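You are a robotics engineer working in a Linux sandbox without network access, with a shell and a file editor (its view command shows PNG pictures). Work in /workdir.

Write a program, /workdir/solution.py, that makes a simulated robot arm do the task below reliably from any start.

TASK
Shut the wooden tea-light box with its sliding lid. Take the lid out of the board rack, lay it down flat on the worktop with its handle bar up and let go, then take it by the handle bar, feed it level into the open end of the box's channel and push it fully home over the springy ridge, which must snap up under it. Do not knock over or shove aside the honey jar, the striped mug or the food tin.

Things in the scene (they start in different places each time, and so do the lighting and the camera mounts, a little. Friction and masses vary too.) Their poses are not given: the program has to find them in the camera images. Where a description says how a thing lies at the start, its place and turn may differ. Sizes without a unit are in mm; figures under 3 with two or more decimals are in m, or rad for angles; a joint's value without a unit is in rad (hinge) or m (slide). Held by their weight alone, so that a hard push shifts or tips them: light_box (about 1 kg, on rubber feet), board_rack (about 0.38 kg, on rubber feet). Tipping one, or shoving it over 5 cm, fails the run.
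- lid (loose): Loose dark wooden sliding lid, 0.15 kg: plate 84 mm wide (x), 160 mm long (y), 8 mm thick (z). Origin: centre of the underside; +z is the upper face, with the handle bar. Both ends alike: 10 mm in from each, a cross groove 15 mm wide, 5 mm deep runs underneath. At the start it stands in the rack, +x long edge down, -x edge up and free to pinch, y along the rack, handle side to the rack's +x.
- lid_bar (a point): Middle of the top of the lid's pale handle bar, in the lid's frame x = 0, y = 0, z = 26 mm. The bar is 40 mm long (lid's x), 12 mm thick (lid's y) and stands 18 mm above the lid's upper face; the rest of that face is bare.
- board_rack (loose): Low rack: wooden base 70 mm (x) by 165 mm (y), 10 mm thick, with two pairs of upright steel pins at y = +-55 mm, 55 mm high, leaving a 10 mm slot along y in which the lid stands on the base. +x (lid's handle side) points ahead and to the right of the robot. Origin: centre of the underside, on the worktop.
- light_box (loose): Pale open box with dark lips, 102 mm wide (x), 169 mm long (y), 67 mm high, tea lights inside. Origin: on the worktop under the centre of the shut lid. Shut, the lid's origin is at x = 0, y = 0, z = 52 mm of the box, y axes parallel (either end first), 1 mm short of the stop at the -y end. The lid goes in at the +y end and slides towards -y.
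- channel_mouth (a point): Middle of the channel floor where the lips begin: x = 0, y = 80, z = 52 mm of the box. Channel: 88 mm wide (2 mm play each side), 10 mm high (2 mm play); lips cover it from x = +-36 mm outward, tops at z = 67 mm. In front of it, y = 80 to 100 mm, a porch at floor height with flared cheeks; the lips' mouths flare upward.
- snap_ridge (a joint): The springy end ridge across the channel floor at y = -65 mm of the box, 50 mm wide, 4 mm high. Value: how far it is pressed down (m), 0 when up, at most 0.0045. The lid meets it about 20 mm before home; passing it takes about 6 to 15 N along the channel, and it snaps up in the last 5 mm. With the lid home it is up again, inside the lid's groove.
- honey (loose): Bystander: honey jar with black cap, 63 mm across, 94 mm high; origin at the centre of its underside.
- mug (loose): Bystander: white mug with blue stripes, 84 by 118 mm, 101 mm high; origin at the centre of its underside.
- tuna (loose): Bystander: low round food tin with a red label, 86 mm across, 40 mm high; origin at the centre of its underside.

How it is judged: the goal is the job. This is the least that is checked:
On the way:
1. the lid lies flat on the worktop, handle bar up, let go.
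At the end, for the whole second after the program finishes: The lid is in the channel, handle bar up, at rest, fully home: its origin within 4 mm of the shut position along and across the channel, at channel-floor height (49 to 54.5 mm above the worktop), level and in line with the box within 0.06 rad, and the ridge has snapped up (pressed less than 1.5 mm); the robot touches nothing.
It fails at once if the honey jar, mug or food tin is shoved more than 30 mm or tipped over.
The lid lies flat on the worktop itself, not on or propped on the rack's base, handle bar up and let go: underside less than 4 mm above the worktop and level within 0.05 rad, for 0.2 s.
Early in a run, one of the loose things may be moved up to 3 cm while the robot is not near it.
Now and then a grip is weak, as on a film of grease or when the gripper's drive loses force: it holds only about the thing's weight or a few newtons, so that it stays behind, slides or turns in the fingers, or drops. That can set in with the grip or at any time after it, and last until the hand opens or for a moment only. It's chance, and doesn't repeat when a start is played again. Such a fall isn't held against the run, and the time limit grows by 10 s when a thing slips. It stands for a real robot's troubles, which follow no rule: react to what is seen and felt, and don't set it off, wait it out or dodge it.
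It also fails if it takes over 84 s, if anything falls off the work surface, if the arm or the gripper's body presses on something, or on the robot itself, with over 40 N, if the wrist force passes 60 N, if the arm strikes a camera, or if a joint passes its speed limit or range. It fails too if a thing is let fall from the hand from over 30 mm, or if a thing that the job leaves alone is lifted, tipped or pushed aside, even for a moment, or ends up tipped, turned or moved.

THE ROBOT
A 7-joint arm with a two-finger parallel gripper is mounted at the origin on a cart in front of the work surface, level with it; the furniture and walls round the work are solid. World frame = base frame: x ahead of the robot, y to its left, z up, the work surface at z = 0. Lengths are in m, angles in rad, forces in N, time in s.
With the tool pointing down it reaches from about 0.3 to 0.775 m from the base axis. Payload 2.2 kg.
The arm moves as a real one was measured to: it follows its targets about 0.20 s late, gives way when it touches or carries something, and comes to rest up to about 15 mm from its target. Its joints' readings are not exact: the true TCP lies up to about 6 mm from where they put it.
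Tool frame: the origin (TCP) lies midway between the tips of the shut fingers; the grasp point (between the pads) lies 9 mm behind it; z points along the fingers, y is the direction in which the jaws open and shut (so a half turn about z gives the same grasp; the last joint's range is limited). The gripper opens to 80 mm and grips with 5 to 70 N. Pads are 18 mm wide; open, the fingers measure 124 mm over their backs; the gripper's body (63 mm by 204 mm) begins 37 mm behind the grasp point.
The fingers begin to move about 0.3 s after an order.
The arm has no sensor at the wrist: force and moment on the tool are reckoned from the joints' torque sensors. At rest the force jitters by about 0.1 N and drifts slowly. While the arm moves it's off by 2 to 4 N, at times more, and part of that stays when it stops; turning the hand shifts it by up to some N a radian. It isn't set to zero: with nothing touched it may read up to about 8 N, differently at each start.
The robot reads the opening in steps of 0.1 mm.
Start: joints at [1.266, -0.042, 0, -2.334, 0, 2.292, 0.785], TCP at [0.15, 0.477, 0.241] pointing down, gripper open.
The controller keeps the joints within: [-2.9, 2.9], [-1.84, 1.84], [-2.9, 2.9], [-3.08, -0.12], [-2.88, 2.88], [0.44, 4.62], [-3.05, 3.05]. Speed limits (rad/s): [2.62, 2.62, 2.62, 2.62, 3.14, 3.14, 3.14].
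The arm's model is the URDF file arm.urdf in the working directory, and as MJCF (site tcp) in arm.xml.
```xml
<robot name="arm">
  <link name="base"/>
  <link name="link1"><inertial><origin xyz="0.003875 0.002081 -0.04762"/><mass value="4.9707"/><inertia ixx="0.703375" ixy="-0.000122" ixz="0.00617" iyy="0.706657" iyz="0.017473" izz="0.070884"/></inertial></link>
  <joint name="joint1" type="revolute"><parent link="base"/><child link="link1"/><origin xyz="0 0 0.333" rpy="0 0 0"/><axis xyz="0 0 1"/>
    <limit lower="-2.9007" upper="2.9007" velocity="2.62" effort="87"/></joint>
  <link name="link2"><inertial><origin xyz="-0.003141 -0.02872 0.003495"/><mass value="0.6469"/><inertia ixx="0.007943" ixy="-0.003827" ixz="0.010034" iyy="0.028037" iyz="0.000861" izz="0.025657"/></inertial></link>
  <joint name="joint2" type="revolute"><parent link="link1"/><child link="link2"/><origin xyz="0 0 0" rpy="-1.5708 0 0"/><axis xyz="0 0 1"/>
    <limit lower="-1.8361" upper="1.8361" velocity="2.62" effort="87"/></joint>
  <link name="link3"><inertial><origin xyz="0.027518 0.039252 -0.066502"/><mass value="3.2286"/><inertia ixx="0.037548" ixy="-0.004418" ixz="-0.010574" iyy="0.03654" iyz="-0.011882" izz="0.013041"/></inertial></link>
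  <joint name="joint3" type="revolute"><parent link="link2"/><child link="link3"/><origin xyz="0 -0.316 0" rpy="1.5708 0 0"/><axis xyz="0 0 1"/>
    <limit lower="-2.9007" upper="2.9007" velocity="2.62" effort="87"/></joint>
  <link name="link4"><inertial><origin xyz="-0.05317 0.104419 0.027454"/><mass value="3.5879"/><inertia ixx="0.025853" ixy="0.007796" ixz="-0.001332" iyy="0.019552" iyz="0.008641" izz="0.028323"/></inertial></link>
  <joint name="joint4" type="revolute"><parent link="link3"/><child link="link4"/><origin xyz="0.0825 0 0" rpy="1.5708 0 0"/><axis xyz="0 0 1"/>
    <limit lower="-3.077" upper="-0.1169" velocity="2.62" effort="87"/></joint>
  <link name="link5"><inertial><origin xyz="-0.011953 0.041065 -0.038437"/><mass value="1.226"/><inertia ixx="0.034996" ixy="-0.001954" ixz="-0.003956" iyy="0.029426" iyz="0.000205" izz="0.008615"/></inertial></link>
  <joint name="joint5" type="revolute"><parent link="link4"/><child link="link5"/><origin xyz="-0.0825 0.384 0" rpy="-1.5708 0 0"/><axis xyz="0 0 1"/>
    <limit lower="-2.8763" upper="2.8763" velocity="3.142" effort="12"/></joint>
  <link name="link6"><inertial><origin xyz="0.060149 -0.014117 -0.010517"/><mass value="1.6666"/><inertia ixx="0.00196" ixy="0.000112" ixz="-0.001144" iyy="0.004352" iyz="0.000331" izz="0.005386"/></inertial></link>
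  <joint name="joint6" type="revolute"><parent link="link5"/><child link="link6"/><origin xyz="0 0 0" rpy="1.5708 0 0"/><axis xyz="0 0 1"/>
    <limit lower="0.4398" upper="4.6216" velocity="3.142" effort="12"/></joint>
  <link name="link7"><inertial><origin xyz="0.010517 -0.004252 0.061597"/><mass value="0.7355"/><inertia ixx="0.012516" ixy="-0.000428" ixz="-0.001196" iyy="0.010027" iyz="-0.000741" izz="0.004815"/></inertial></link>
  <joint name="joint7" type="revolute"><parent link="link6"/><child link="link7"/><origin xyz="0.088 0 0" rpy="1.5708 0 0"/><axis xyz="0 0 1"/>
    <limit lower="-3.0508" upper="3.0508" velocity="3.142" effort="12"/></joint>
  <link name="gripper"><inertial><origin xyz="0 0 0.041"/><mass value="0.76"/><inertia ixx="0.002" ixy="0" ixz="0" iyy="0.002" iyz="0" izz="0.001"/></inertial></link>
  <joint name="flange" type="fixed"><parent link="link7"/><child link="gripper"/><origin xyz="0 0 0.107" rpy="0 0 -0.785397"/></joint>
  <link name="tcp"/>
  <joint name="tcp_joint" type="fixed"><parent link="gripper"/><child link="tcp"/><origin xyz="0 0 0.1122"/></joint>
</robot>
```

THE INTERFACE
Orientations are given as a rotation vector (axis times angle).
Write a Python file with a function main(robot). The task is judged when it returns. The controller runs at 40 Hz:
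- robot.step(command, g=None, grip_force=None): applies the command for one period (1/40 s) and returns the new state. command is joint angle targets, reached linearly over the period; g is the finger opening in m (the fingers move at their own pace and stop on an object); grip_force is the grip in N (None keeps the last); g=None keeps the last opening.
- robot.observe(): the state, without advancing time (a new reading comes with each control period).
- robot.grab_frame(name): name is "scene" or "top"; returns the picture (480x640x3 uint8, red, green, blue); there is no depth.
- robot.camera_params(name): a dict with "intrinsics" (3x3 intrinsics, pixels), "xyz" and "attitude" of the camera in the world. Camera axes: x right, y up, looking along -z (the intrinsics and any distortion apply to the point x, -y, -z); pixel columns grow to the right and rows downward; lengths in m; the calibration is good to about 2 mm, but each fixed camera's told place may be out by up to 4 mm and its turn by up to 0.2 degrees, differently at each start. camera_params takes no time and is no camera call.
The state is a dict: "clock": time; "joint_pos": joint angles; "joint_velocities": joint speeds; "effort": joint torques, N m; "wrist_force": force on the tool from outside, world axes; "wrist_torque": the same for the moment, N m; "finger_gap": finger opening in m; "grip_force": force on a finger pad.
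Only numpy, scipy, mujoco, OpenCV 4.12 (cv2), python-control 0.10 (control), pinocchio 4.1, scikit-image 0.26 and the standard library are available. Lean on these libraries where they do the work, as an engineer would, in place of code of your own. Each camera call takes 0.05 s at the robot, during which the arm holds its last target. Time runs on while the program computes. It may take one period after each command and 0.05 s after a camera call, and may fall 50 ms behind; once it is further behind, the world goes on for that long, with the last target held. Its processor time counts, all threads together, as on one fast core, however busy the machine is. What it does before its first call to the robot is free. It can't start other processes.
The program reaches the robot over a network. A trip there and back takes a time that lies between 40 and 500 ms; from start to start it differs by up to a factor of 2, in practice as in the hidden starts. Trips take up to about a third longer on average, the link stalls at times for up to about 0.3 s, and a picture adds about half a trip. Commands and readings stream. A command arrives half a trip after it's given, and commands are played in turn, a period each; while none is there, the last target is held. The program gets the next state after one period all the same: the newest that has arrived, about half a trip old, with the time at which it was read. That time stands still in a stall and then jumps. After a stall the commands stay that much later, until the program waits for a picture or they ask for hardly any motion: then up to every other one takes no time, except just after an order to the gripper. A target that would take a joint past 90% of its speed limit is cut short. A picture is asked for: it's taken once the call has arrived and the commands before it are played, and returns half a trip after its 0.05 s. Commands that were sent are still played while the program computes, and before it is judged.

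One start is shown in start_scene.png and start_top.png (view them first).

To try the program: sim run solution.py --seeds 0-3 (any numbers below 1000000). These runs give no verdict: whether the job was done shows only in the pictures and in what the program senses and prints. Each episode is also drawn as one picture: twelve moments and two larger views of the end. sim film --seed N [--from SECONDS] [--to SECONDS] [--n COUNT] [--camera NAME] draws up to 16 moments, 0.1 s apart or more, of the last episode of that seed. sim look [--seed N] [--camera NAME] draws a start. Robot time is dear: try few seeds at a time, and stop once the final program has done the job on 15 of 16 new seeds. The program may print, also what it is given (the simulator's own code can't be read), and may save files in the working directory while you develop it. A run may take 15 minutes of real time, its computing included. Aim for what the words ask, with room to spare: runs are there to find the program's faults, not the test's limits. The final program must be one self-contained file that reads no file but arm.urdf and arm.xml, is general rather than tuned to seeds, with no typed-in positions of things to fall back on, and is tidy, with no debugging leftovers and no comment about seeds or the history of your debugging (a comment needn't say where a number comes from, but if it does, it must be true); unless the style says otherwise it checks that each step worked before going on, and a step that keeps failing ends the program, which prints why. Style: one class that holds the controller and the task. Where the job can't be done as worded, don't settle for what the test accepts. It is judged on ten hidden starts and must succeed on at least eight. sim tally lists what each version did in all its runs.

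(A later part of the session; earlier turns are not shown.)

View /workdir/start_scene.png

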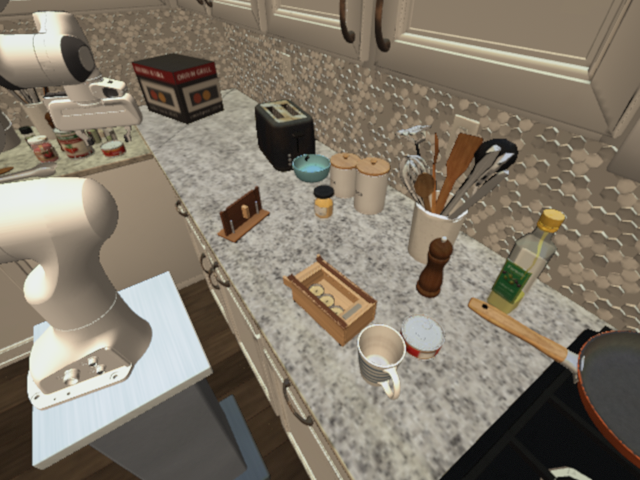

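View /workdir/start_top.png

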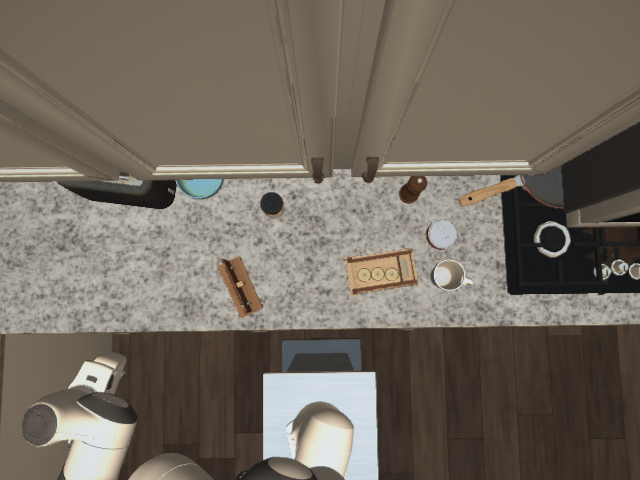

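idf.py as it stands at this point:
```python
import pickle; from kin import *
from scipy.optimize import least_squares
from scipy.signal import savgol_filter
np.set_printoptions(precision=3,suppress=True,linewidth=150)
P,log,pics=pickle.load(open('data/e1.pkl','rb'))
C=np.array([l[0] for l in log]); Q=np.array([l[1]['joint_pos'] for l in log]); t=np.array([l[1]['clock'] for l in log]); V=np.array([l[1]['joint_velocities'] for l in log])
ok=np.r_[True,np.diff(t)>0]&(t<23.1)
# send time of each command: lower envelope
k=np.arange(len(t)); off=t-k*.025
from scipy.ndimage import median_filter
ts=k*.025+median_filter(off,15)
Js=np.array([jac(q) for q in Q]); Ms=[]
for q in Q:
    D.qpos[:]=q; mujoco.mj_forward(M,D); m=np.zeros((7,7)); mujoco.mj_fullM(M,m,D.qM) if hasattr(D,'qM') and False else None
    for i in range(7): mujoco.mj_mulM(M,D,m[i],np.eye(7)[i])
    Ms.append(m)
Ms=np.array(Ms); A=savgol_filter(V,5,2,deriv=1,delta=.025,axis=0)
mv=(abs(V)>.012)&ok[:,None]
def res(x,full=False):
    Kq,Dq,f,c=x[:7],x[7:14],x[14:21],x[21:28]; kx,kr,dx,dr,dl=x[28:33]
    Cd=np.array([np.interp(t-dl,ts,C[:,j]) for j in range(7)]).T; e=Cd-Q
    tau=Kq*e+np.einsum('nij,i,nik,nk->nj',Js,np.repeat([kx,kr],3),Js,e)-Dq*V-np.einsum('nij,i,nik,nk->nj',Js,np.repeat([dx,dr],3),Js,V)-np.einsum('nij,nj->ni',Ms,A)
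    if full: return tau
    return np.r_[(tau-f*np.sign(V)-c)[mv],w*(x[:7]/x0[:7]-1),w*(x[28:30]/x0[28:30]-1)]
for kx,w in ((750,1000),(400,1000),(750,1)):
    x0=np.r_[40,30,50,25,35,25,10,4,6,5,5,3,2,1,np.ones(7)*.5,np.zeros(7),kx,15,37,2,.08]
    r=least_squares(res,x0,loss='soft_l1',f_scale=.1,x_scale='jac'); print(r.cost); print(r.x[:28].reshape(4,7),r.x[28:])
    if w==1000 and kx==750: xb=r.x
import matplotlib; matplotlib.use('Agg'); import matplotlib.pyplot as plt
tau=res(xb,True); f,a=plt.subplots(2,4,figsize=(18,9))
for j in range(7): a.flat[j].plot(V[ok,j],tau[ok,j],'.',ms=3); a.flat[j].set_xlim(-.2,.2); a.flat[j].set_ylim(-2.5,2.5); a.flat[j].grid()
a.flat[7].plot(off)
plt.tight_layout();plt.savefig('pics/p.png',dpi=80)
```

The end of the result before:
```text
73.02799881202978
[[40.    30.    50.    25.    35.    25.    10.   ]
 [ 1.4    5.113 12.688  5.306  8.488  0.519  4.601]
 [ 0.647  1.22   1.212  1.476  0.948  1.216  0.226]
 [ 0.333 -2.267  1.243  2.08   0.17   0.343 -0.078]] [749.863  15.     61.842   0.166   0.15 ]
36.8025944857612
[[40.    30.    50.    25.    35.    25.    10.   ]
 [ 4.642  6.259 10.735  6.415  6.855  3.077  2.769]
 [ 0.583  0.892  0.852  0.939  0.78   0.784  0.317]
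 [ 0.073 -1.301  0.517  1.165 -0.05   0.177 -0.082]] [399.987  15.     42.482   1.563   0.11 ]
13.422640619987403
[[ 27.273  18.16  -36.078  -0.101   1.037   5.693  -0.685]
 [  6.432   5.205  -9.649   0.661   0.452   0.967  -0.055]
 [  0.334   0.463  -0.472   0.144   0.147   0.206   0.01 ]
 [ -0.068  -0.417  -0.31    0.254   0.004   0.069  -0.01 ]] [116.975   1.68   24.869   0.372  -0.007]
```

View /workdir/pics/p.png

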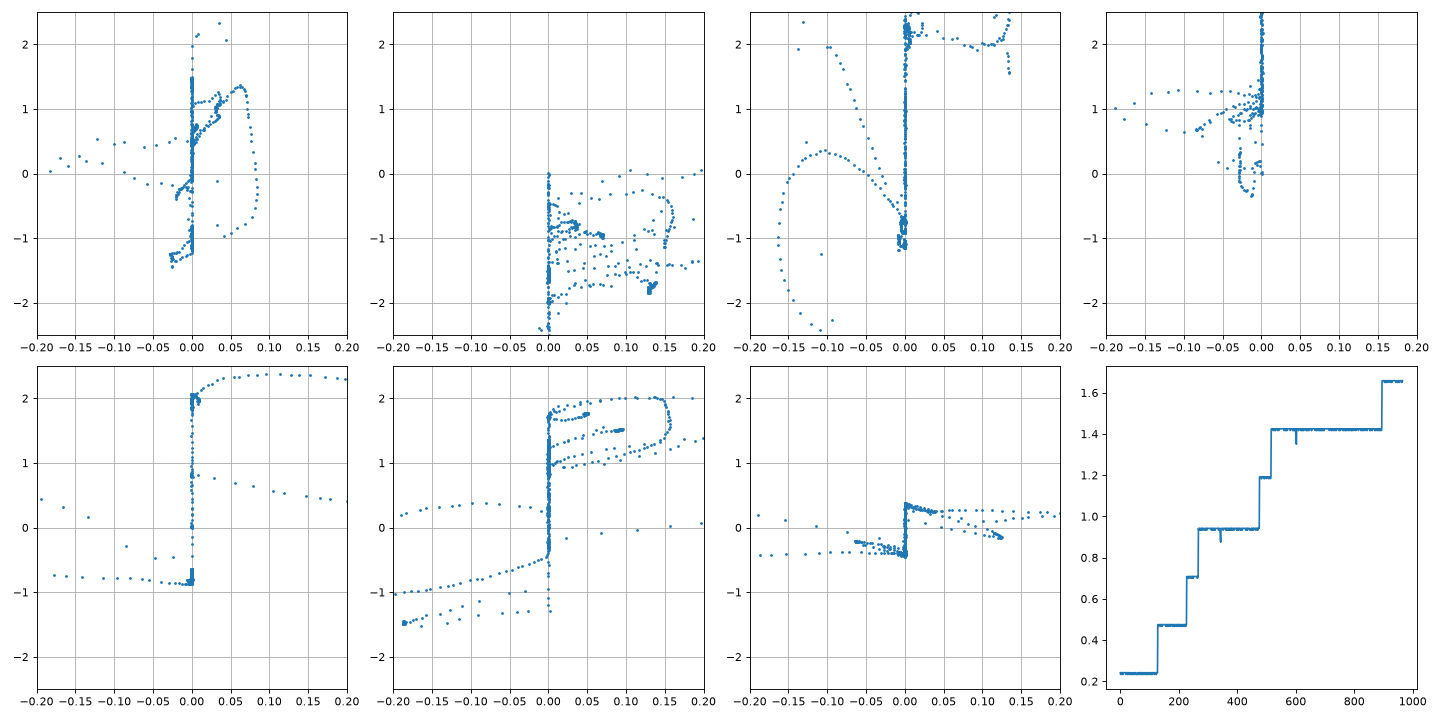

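```bash
cd /workdir; cat > idf2.py <<'E'
exec(open('idf.py').read().split('def res')[0])
import matplotlib; matplotlib.use('Agg'); import matplotlib.pyplot as plt
f,a=plt.subplots(4,4,figsize=(20,16))
for dl in (0.02,.04,.06,.08,.1,.12):
  Cd=np.array([np.interp(t-dl,ts,C[:,j]) for j in range(7)]).T; e=Cd-Q
  MA=np.einsum('nij,nj->ni',Ms,A); print('dl',dl)
  for j in range(7):
    m=mv[:,j]; X=np.c_[V[:,j],np.sign(V[:,j]),np.ones(len(t)),MA[:,j]]
    c=np.linalg.lstsq(X[m],e[m,j],rcond=None)[0]; r=(e[:,j]-X@c)
    print(j,c*[1,1e3,1e3,1e3],1e3*np.std(r[m]).round(5))
    if dl==.06:
        a.flat[j].plot(V[ok,j],(e[:,j]-c[0]*V[:,j])[ok],'.-',ms=3,lw=.3); a.flat[j].set_xlim(-.3,.3); a.flat[j].grid()
        a.flat[8+j].plot(t,e[:,j]-c[0]*V[:,j]); a.flat[8+j].plot(t,np.clip(V[:,j]/5,-.03,.03)); a.flat[8+j].grid()
plt.tight_layout();plt.savefig('pics/p.png',dpi=80)
E
python idf2.py
```

View /workdir/pics/p.png

```text
dl 0.02
0 [ 0.222 10.432  0.397 13.761] 5.63
1 [ 0.268 18.775 -7.472 15.531] 12.51
2 [ 0.318 10.345  4.866 -4.559] 4.54
3 [ 0.328  9.369  6.044 26.245] 14.99
4 [ 0.23  11.458 -3.589 90.695] 11.65
5 [ 0.277  8.834 -2.736 27.712] 13.99
6 [  0.248  14.338  -1.023 265.205] 9.350000000000001
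dl 0.04
0 [ 0.203 10.24   0.837 11.345] 5.31
1 [ 0.253 18.01  -7.326 13.586] 11.700000000000001
2 [ 0.302  9.91   4.904 -3.913] 4.11
3 [ 0.309  9.652  6.149 21.848] 13.43
4 [ 0.212 11.042 -3.572 69.348] 10.83
5 [ 0.259  8.823 -2.843 22.188] 12.31
6 [  0.229  14.475  -1.026 185.19 ] 9.0
dl 0.06
0 [ 0.184 10.083  1.232  9.081] 5.08
1 [ 0.238 17.267 -7.172 11.67 ] 11.03
2 [ 0.286  9.52   4.944 -3.282] 3.82
3 [ 0.29   9.953  6.235 17.714] 12.0
4 [ 0.194 10.752 -3.549 49.523] 10.19
5 [ 0.241  8.815 -2.934 17.609] 10.83
6 [  0.209  14.623  -1.019 109.862] 8.75
dl 0.08
0 [0.164 9.948 1.585 7.061] 4.930000000000001
1 [ 0.223 16.58  -7.029  9.792] 10.5
2 [ 0.269  9.18   4.985 -2.695] 3.64
3 [ 0.271 10.266  6.307 13.799] 10.74
4 [ 0.175 10.559 -3.534 31.497] 9.74
5 [ 0.222  8.807 -3.01  13.52 ] 9.610000000000001
6 [ 0.189 14.769 -1.016 40.418] 8.59
dl 0.1
0 [0.145 9.85  1.889 5.234] 4.83
1 [ 0.206 15.963 -6.916  7.946] 10.120000000000001
2 [ 0.251  8.889  5.024 -2.136] 3.59
3 [ 0.251 10.589  6.358 10.124] 9.65
4 [ 0.156 10.511 -3.542 15.271] 9.469999999999999
5 [ 0.203  8.785 -3.071 10.247] 8.67
6 [  0.169  14.923  -1.014 -23.675] 8.489999999999998
dl 0.12
0 [0.125 9.764 2.154 3.643] 4.760000000000001
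1 [ 0.19  15.403 -6.809  6.138] 9.870000000000001
2 [ 0.232  8.642  5.069 -1.611] 3.63
3 [ 0.231 10.914  6.406  6.707] 8.75
4 [ 0.136 10.54  -3.531  1.109] 9.299999999999999
5 [ 0.184  8.755 -3.12   8.168] 8.030000000000001
6 [  0.148  15.065  -1.001 -81.202] 8.44
```

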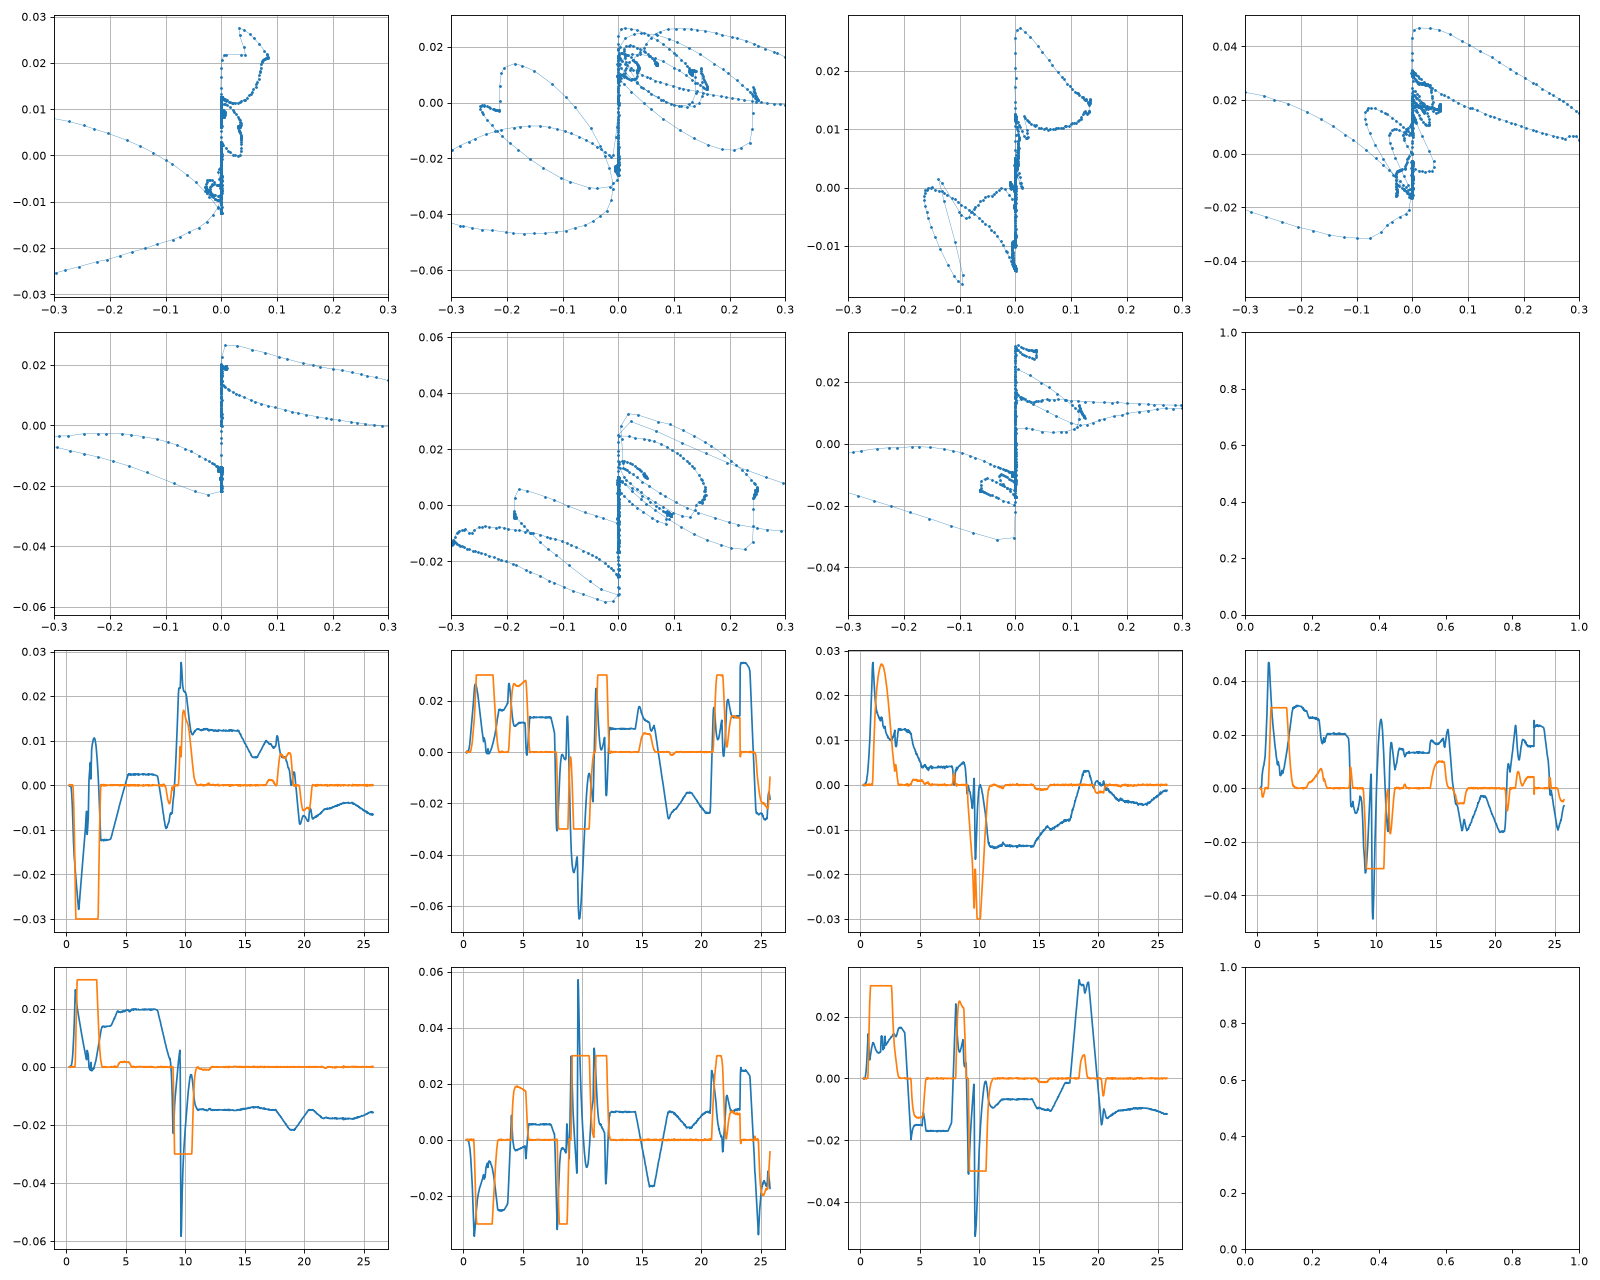

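```bash
cd /workdir; cat > idf3.py <<'E'
exec(open('idf.py').read().split('def res')[0])
import matplotlib; matplotlib.use('Agg'); import matplotlib.pyplot as plt
f,a=plt.subplots(7,2,figsize=(20,18))
good=ok&~((t>9.3)&(t<9.7))
for dl in (.06,.1,.14,.18):
  Cd=np.array([np.interp(t-dl,ts,C[:,j]) for j in range(7)]).T; e=Cd-Q
  print('dl',dl)
  for j in range(7):
    m=(abs(V[:,j])>.004)&good; X=np.c_[V[:,j],np.sign(V[:,j]),np.ones(len(t)),A[:,j]]
    c=np.linalg.lstsq(X[m],e[m,j],rcond=None)[0]; r=(e[:,j]-X@c)
    print(j,c*[1,1e3,1e3,1e3],1e3*np.std(r[m]).round(5))
    if dl==.1:
        y=e[:,j]-c[0]*V[:,j]-c[3]*A[:,j]
        a[j,0].plot(t,y); a[j,0].plot(t[m],y[m],'.'); a[j,0].plot(t,np.clip(V[:,j]/5,-.03,.03)); a[j,0].grid()
        a[j,1].plot(V[m,j],y[m],'.');a[j,1].set_xlim(-.4,.4)
plt.tight_layout();plt.savefig('pics/p.png',dpi=80)
E=np.array([l[1]['effort'] for l in log])
for i in range(888,900): print(t[i].round(3),log[i][1]['wrist_force'],fk(Q[i])[0]*1e3,fk(C[i])[0]*1e3)
for i in range(915,945,2): print(t[i].round(3),log[i][1]['wrist_force'],fk(Q[i])[0]*1e3,fk(C[i])[0]*1e3)
E
python idf3.py
```

View /workdir/pics/p.png

```text
dl 0.06
0 [ 0.182  9.306  1.251 14.647] 4.2700000000000005
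1 [ 0.232 17.155 -6.28  20.286] 9.36
2 [ 0.301  7.47   2.668 12.05 ] 4.91
3 [ 0.283 11.709  6.691 24.174] 8.0
4 [ 0.184 14.927 -1.619  8.853] 6.57
5 [ 0.237  9.868 -3.176 14.318] 6.890000000000001
6 [ 0.209 14.065  0.179  6.702] 7.38
dl 0.1
0 [0.144 9.171 1.637 8.292] 4.23
1 [ 0.2   16.146 -6.287 13.272] 9.16
2 [0.263 7.515 2.731 4.698] 4.890000000000001
3 [ 0.248 11.575  6.638 16.287] 7.44
4 [ 0.147 14.821 -2.047  3.093] 6.8999999999999995
5 [ 0.204  9.126 -3.049  7.872] 6.61
6 [ 0.171 14.068 -0.144 -0.186] 7.67
dl 0.14
0 [0.105 9.094 1.938 3.369] 4.26
1 [ 0.167 15.242 -6.258  6.693] 9.22
2 [ 0.224  7.597  2.808 -1.716] 4.8999999999999995
3 [ 0.212 11.546  6.564  9.366] 7.05
4 [ 0.109 14.836 -2.394 -1.47 ] 7.0
5 [ 0.169  8.591 -2.92   2.263] 6.49
6 [ 0.131 14.096 -0.386 -5.894] 7.83
dl 0.18
0 [ 0.065  9.072  2.174 -0.005] 4.3
1 [ 0.131 14.536 -6.24   0.789] 9.43
2 [ 0.184  7.704  2.893 -7.197] 4.91
3 [ 0.175 11.598  6.463  3.422] 6.8100000000000005
4 [ 0.07  14.916 -2.684 -4.879] 6.97
5 [ 0.131  8.204 -2.77  -2.251] 6.44
6 [  0.091  14.141  -0.582 -10.356] 7.88
23.625 [ 2.214 -4.807  5.842] [412.026  81.419   1.456] [420.  80.  -6.]
23.642 [ 2.124 -4.758  6.075] [412.033  81.421   1.462] [420.  80.  -6.]
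23.675 [ 2.089 -4.857  6.139] [412.034  81.42    1.461] [420.  80.  -6.]
23.7 [ 2.232 -4.736  6.211] [412.039  81.422   1.463] [420.  80.  -6.]
23.717 [ 2.061 -4.499  5.984] [412.035  81.42    1.461] [420.  80.  -6.]
23.742 [ 2.228 -4.669  5.895] [412.032  81.418   1.458] [420.  80.  -6.]
23.775 [ 2.162 -4.626  6.054] [412.036  81.425   1.463] [420.  80.  -6.]
24.033 [ 2.107 -4.935  5.905] [412.035  81.425   1.461] [420.     80.     -5.153]
24.058 [ 2.126 -4.755  5.917] [412.035  81.421   1.46 ] [420.     80.     -4.305]
24.083 [ 2.226 -4.829  6.097] [412.038  81.427   1.464] [420.     80.     -3.458]
24.108 [ 2.2   -4.584  6.161] [412.036  81.419   1.462] [420.    80.    -2.61]
24.133 [ 2.207 -4.681  5.891] [412.04   81.422   1.463] [420.     80.     -1.763]
24.525 [ 6.554 -3.93  -2.839] [412.168  81.445   1.616] [420.     80.     11.797]
24.583 [ 7.379 -3.766 -3.549] [412.698  81.547   1.875] [420.     80.     13.492]
24.633 [ 7.002 -3.576 -3.872] [413.441  81.699   2.334] [420.     80.     15.186]
24.683 [ 6.769 -3.452 -3.721] [414.222  81.845   3.051] [420.     80.     16.881]
24.733 [ 5.987 -3.77  -3.891] [414.994  81.996   4.027] [420.     80.     18.576]
24.783 [ 6.085 -3.24  -4.217] [415.914  82.164   5.232] [420.     80.     20.271]
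24.825 [ 6.558 -3.476 -4.388] [416.753  82.327   6.369] [420.     80.     21.966]
24.875 [ 6.153 -3.632 -4.373] [417.613  82.495   7.802] [420.     80.     23.661]
24.933 [ 6.293 -3.449 -4.477] [418.427  82.651   9.56 ] [420.     80.     25.356]
24.983 [ 6.665 -3.94  -4.34 ] [419.031  82.768  11.134] [420.     80.     27.051]
25.033 [ 6.863 -3.974 -4.645] [419.598  82.886  12.772] [420.     80.     28.746]
25.083 [ 6.6   -3.715 -5.093] [420.131  82.989  14.446] [420.     80.     30.441]
25.133 [ 7.033 -3.905 -4.968] [420.643  83.091  16.141] [420.     80.     32.136]
25.183 [ 6.734 -3.942 -5.204] [421.138  83.189  17.845] [420.     80.     33.831]
25.233 [ 6.742 -4.237 -5.115] [421.609  83.286  19.541] [420.     80.     35.525]
```

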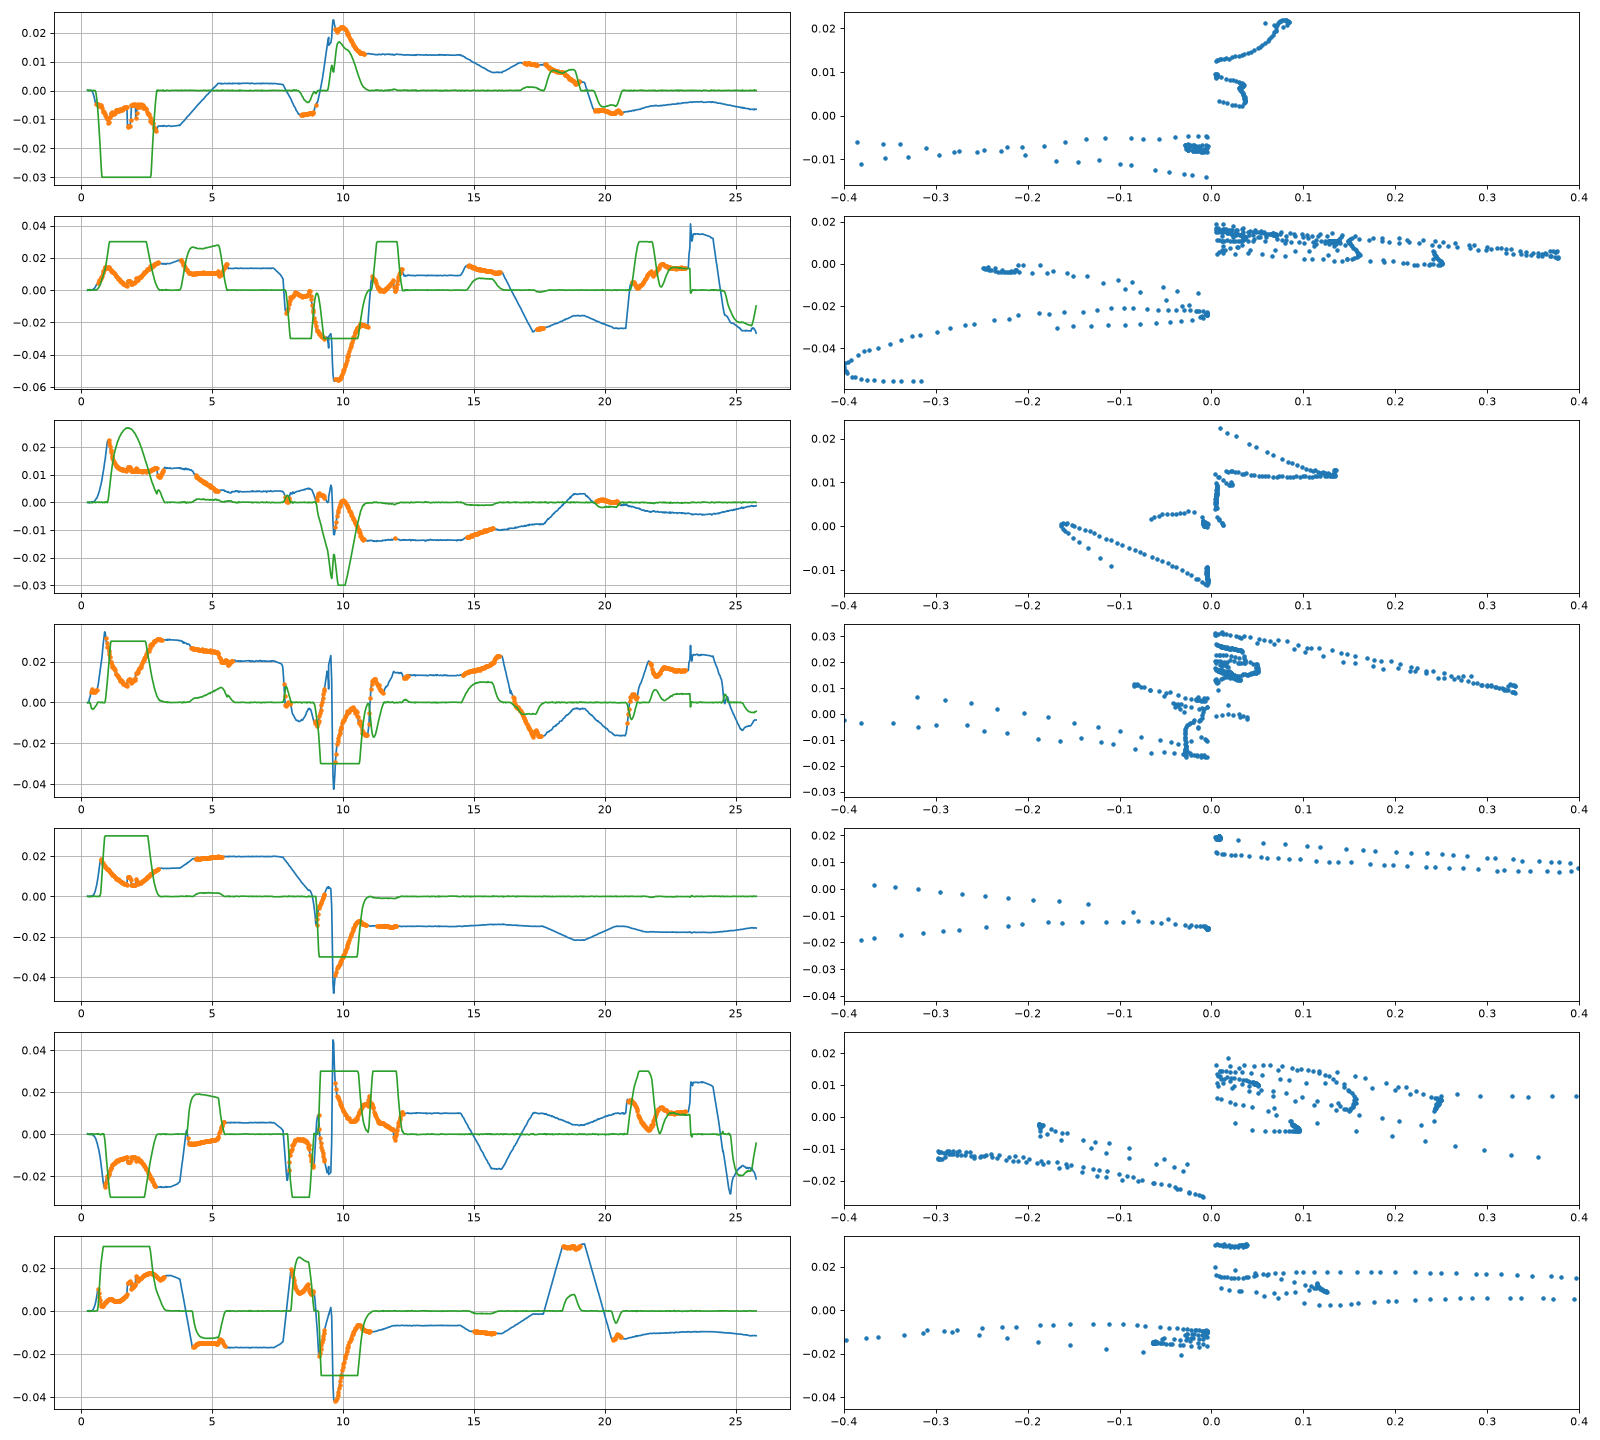

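```bash
cd /workdir; cat > idf4.py <<'E'
exec(open('idf.py').read().split('def res')[0])
good=ok&~((t>9.3)&(t<9.8))
mv=(abs(V)>.004)&good[:,None]
Z=np.array([fk(q)[1][:,2] for q in Q])
def res(x,full=False):
    Kq,Dq,f,c=x[:7],x[7:14],x[14:21],x[21:28]; kx,kr,dx,dr,dl,back,ms=x[28:35]
    J=Js.copy(); J[:,:3]+=np.cross(J[:,3:].transpose(0,2,1),-back*Z[:,None]).transpose(0,2,1)
    Cd=np.array([np.interp(t-dl,ts,C[:,j]) for j in range(7)]).T; e=Cd-Q
    tau=Kq*e+np.einsum('nij,i,nik,nk->nj',J,np.repeat([kx,kr],3),J,e)-Dq*V-np.einsum('nij,i,nik,nk->nj',J,np.repeat([dx,dr],3),J,V)-ms*np.einsum('nij,nj->ni',Ms,A)
    if full: return tau
    return np.r_[(tau-f*np.sign(V)-c)[mv],w*(x[:7]/x0[:7]-1)]
for w in (1000,5):
    x0=np.r_[40,30,50,25,35,25,10,4,6,5,5,3,2,1,np.ones(7)*.5,np.zeros(7),750,15,37,2,.08,.11,1]
    r=least_squares(res,x0,loss='soft_l1',f_scale=.1,x_scale='jac'); print(r.cost); print(r.x[:28].reshape(4,7),r.x[28:])
    if w==1000: xb=r.x
import matplotlib; matplotlib.use('Agg'); import matplotlib.pyplot as plt
tau=res(xb,True); f,a=plt.subplots(7,2,figsize=(20,18))
for j in range(7):
    m=mv[:,j]; y=tau[:,j]; a[j,0].plot(t[good],y[good]); a[j,0].plot(t[m],y[m],'.');a[j,0].grid();a[j,1].plot(V[m,j],y[m],'.');a[j,1].set_xlim(-.4,.4);a[j,1].grid()
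plt.tight_layout();plt.savefig('pics/p.png',dpi=70)
E
python idf4.py
```

View /workdir/pics/p.png

```text
14.867738296875446
[[40.    30.    50.    25.    35.    25.    10.   ]
 [ 5.611  5.691  9.223  6.252  4.48   3.871  2.057]
 [ 0.424  0.676  0.574  0.5    0.627  0.348  0.138]
 [ 0.029 -0.46   0.045  0.408  0.049  0.002 -0.003]] [140.902   1.36   11.831  -0.021   0.114   0.062   0.415]
3.2468793307055246
[[ 3.602  1.483  2.866  0.461  2.71   1.712  3.978]
 [ 0.561  0.315  0.585  0.154  0.469  0.3    0.753]
 [ 0.033  0.03   0.033  0.017  0.04   0.021  0.049]
 [ 0.002 -0.025  0.001  0.016  0.006 -0.002  0.006]] [ 7.452 -0.327  0.881 -0.083  0.097 -0.     0.027]
```

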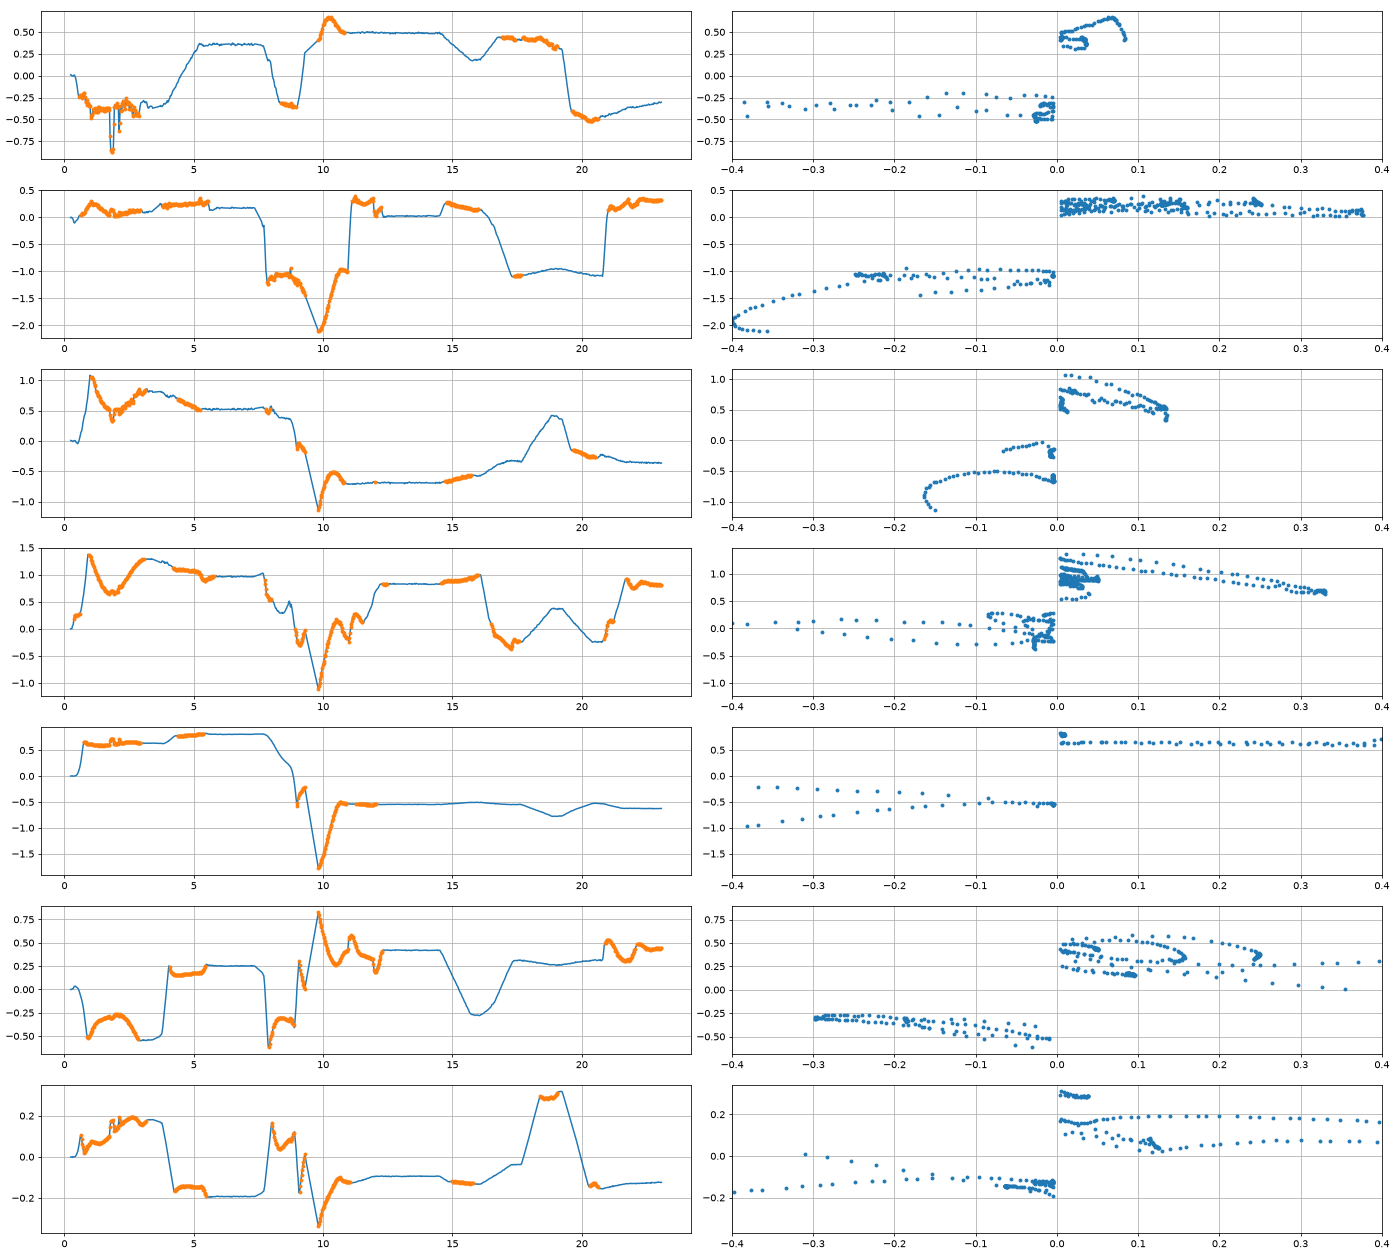

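```bash
cd /workdir; sed -i 's/good=ok&~((t>9.3)&(t<9.8))/good=ok\&~((t>9.3)\&(t<11.3))\&~((t>1.6)\&(t<2.4))/' idf4.py; python idf4.py
cat > idf5.py <<'E'
exec(open('idf.py').read().split('def res')[0])
import copy
from multiprocessing import Pool
m=mujoco.MjModel.from_xml_path('arm.xml'); m.opt.gravity[:]=0; m.opt.timestep=.005; m.opt.integrator=3
m.dof_solref[:]=[.01,1]; m.dof_solimp[:]=[.999,.9999,.001,.5,2]
d=mujoco.MjData(m)
segs=[(0,9.3),(12.5,23.1)]
def sim(x):
    Kq,Dq,f=x[:7],x[7:14],x[14:21]; kx,kr,dx,dr,dl,back,dm=x[21:28]
    m.dof_frictionloss[:]=f; m.dof_damping[:]=Dq; out=[]; J=np.zeros((6,7)); KX=np.repeat([kx,kr],3); DX=np.repeat([dx,dr],3)
    for a,b in segs:
        idx=np.where((t>a)&(t<b)&ok)[0]; mujoco.mj_resetData(m,d); d.qpos[:]=Q[idx[0]]
        T=np.arange(t[idx[0]],t[idx[-1]]+.01,.005); Cd=np.array([np.interp(T-dl,ts,C[:,j]) for j in range(7)]).T; H=[]
        for c in Cd:
            mujoco.mj_step1(m,d); H.append(d.qpos.copy())
            mujoco.mj_jac(m,d,J[:3],J[3:],d.site_xpos[0]-back*d.site_xmat[0][2::3],8)
            e=c-d.qpos; d.qfrc_applied[:]=Kq*e+J.T@(KX*(J@e)-DX*(J@d.qvel))+J[2]*dm
            mujoco.mj_step2(m,d)
        H=np.array(H); out.append(np.array([np.interp(t[idx],T,H[:,j]) for j in range(7)]).T-Q[idx])
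    return np.vstack(out)
x0=np.r_[40,30,50,25,35,25,10,4,6,5,5,3,2,1,.5,1,.6,1,.7,.4,.3,400,15,37,2,.08,.11,-1]
def res(x): return np.r_[sim(x).ravel()*1e3, 10*(x[:14]/x0[:14]-1)]
if __name__=='__main__':
  with Pool(4) as p:
    def jf(x):
        h=np.maximum(abs(x),.05)*.01; R=p.map(res,[x]+[x+h[i]*np.eye(len(x))[i] for i in range(len(x))]); return np.array([(r-R[0])/hh for r,hh in zip(R[1:],h)]).T
    r=least_squares(res,x0,jf,loss='soft_l1',f_scale=2,x_scale=abs(x0),max_nfev=40,bounds=(np.r_[np.zeros(26),-1,-10],np.inf))
  print(r.cost,r.x[:21].reshape(3,7),r.x[21:],1e3*sim(r.x).std(0)); np.save('xfit.npy',r.x)
E
OMP_NUM_THREADS=1 python idf5.py
```

```text
4.516308051789484
[[40.    30.    50.    25.    35.    25.    10.   ]
 [ 6.322  7.035  1.667  5.769  3.349  2.881  1.194]
 [ 0.542  0.911  0.659  0.654  0.86   0.572  0.361]
 [ 0.057 -0.804  0.251  0.656  0.091  0.01  -0.029]] [254.483  12.653  18.228   1.638   0.112   0.102   0.692]
2.547403534280053
[[24.82  13.451 16.614  5.567 32.88   7.155  8.942]
 [ 3.519  2.803  0.661  1.227  3.275  0.736  1.077]
 [ 0.263  0.351  0.228  0.197  0.64   0.18   0.213]
 [ 0.014 -0.284  0.087  0.215  0.083  0.012  0.003]] [87.036  4.309  5.958  0.534  0.116  0.08   0.252]
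2140.4299929577373 [[30.151 67.444 57.63  17.712 31.501 26.354  7.841]
 [ 4.068 13.905 11.928  5.197  3.255  3.029  0.827]
 [ 0.736  1.733  0.618  0.867  0.855  0.526  0.311]] [432.159  11.159  40.708   1.57    0.105   0.114  -2.655] [0.637 1.327 0.632 1.184 0.483 0.918 0.886]
```

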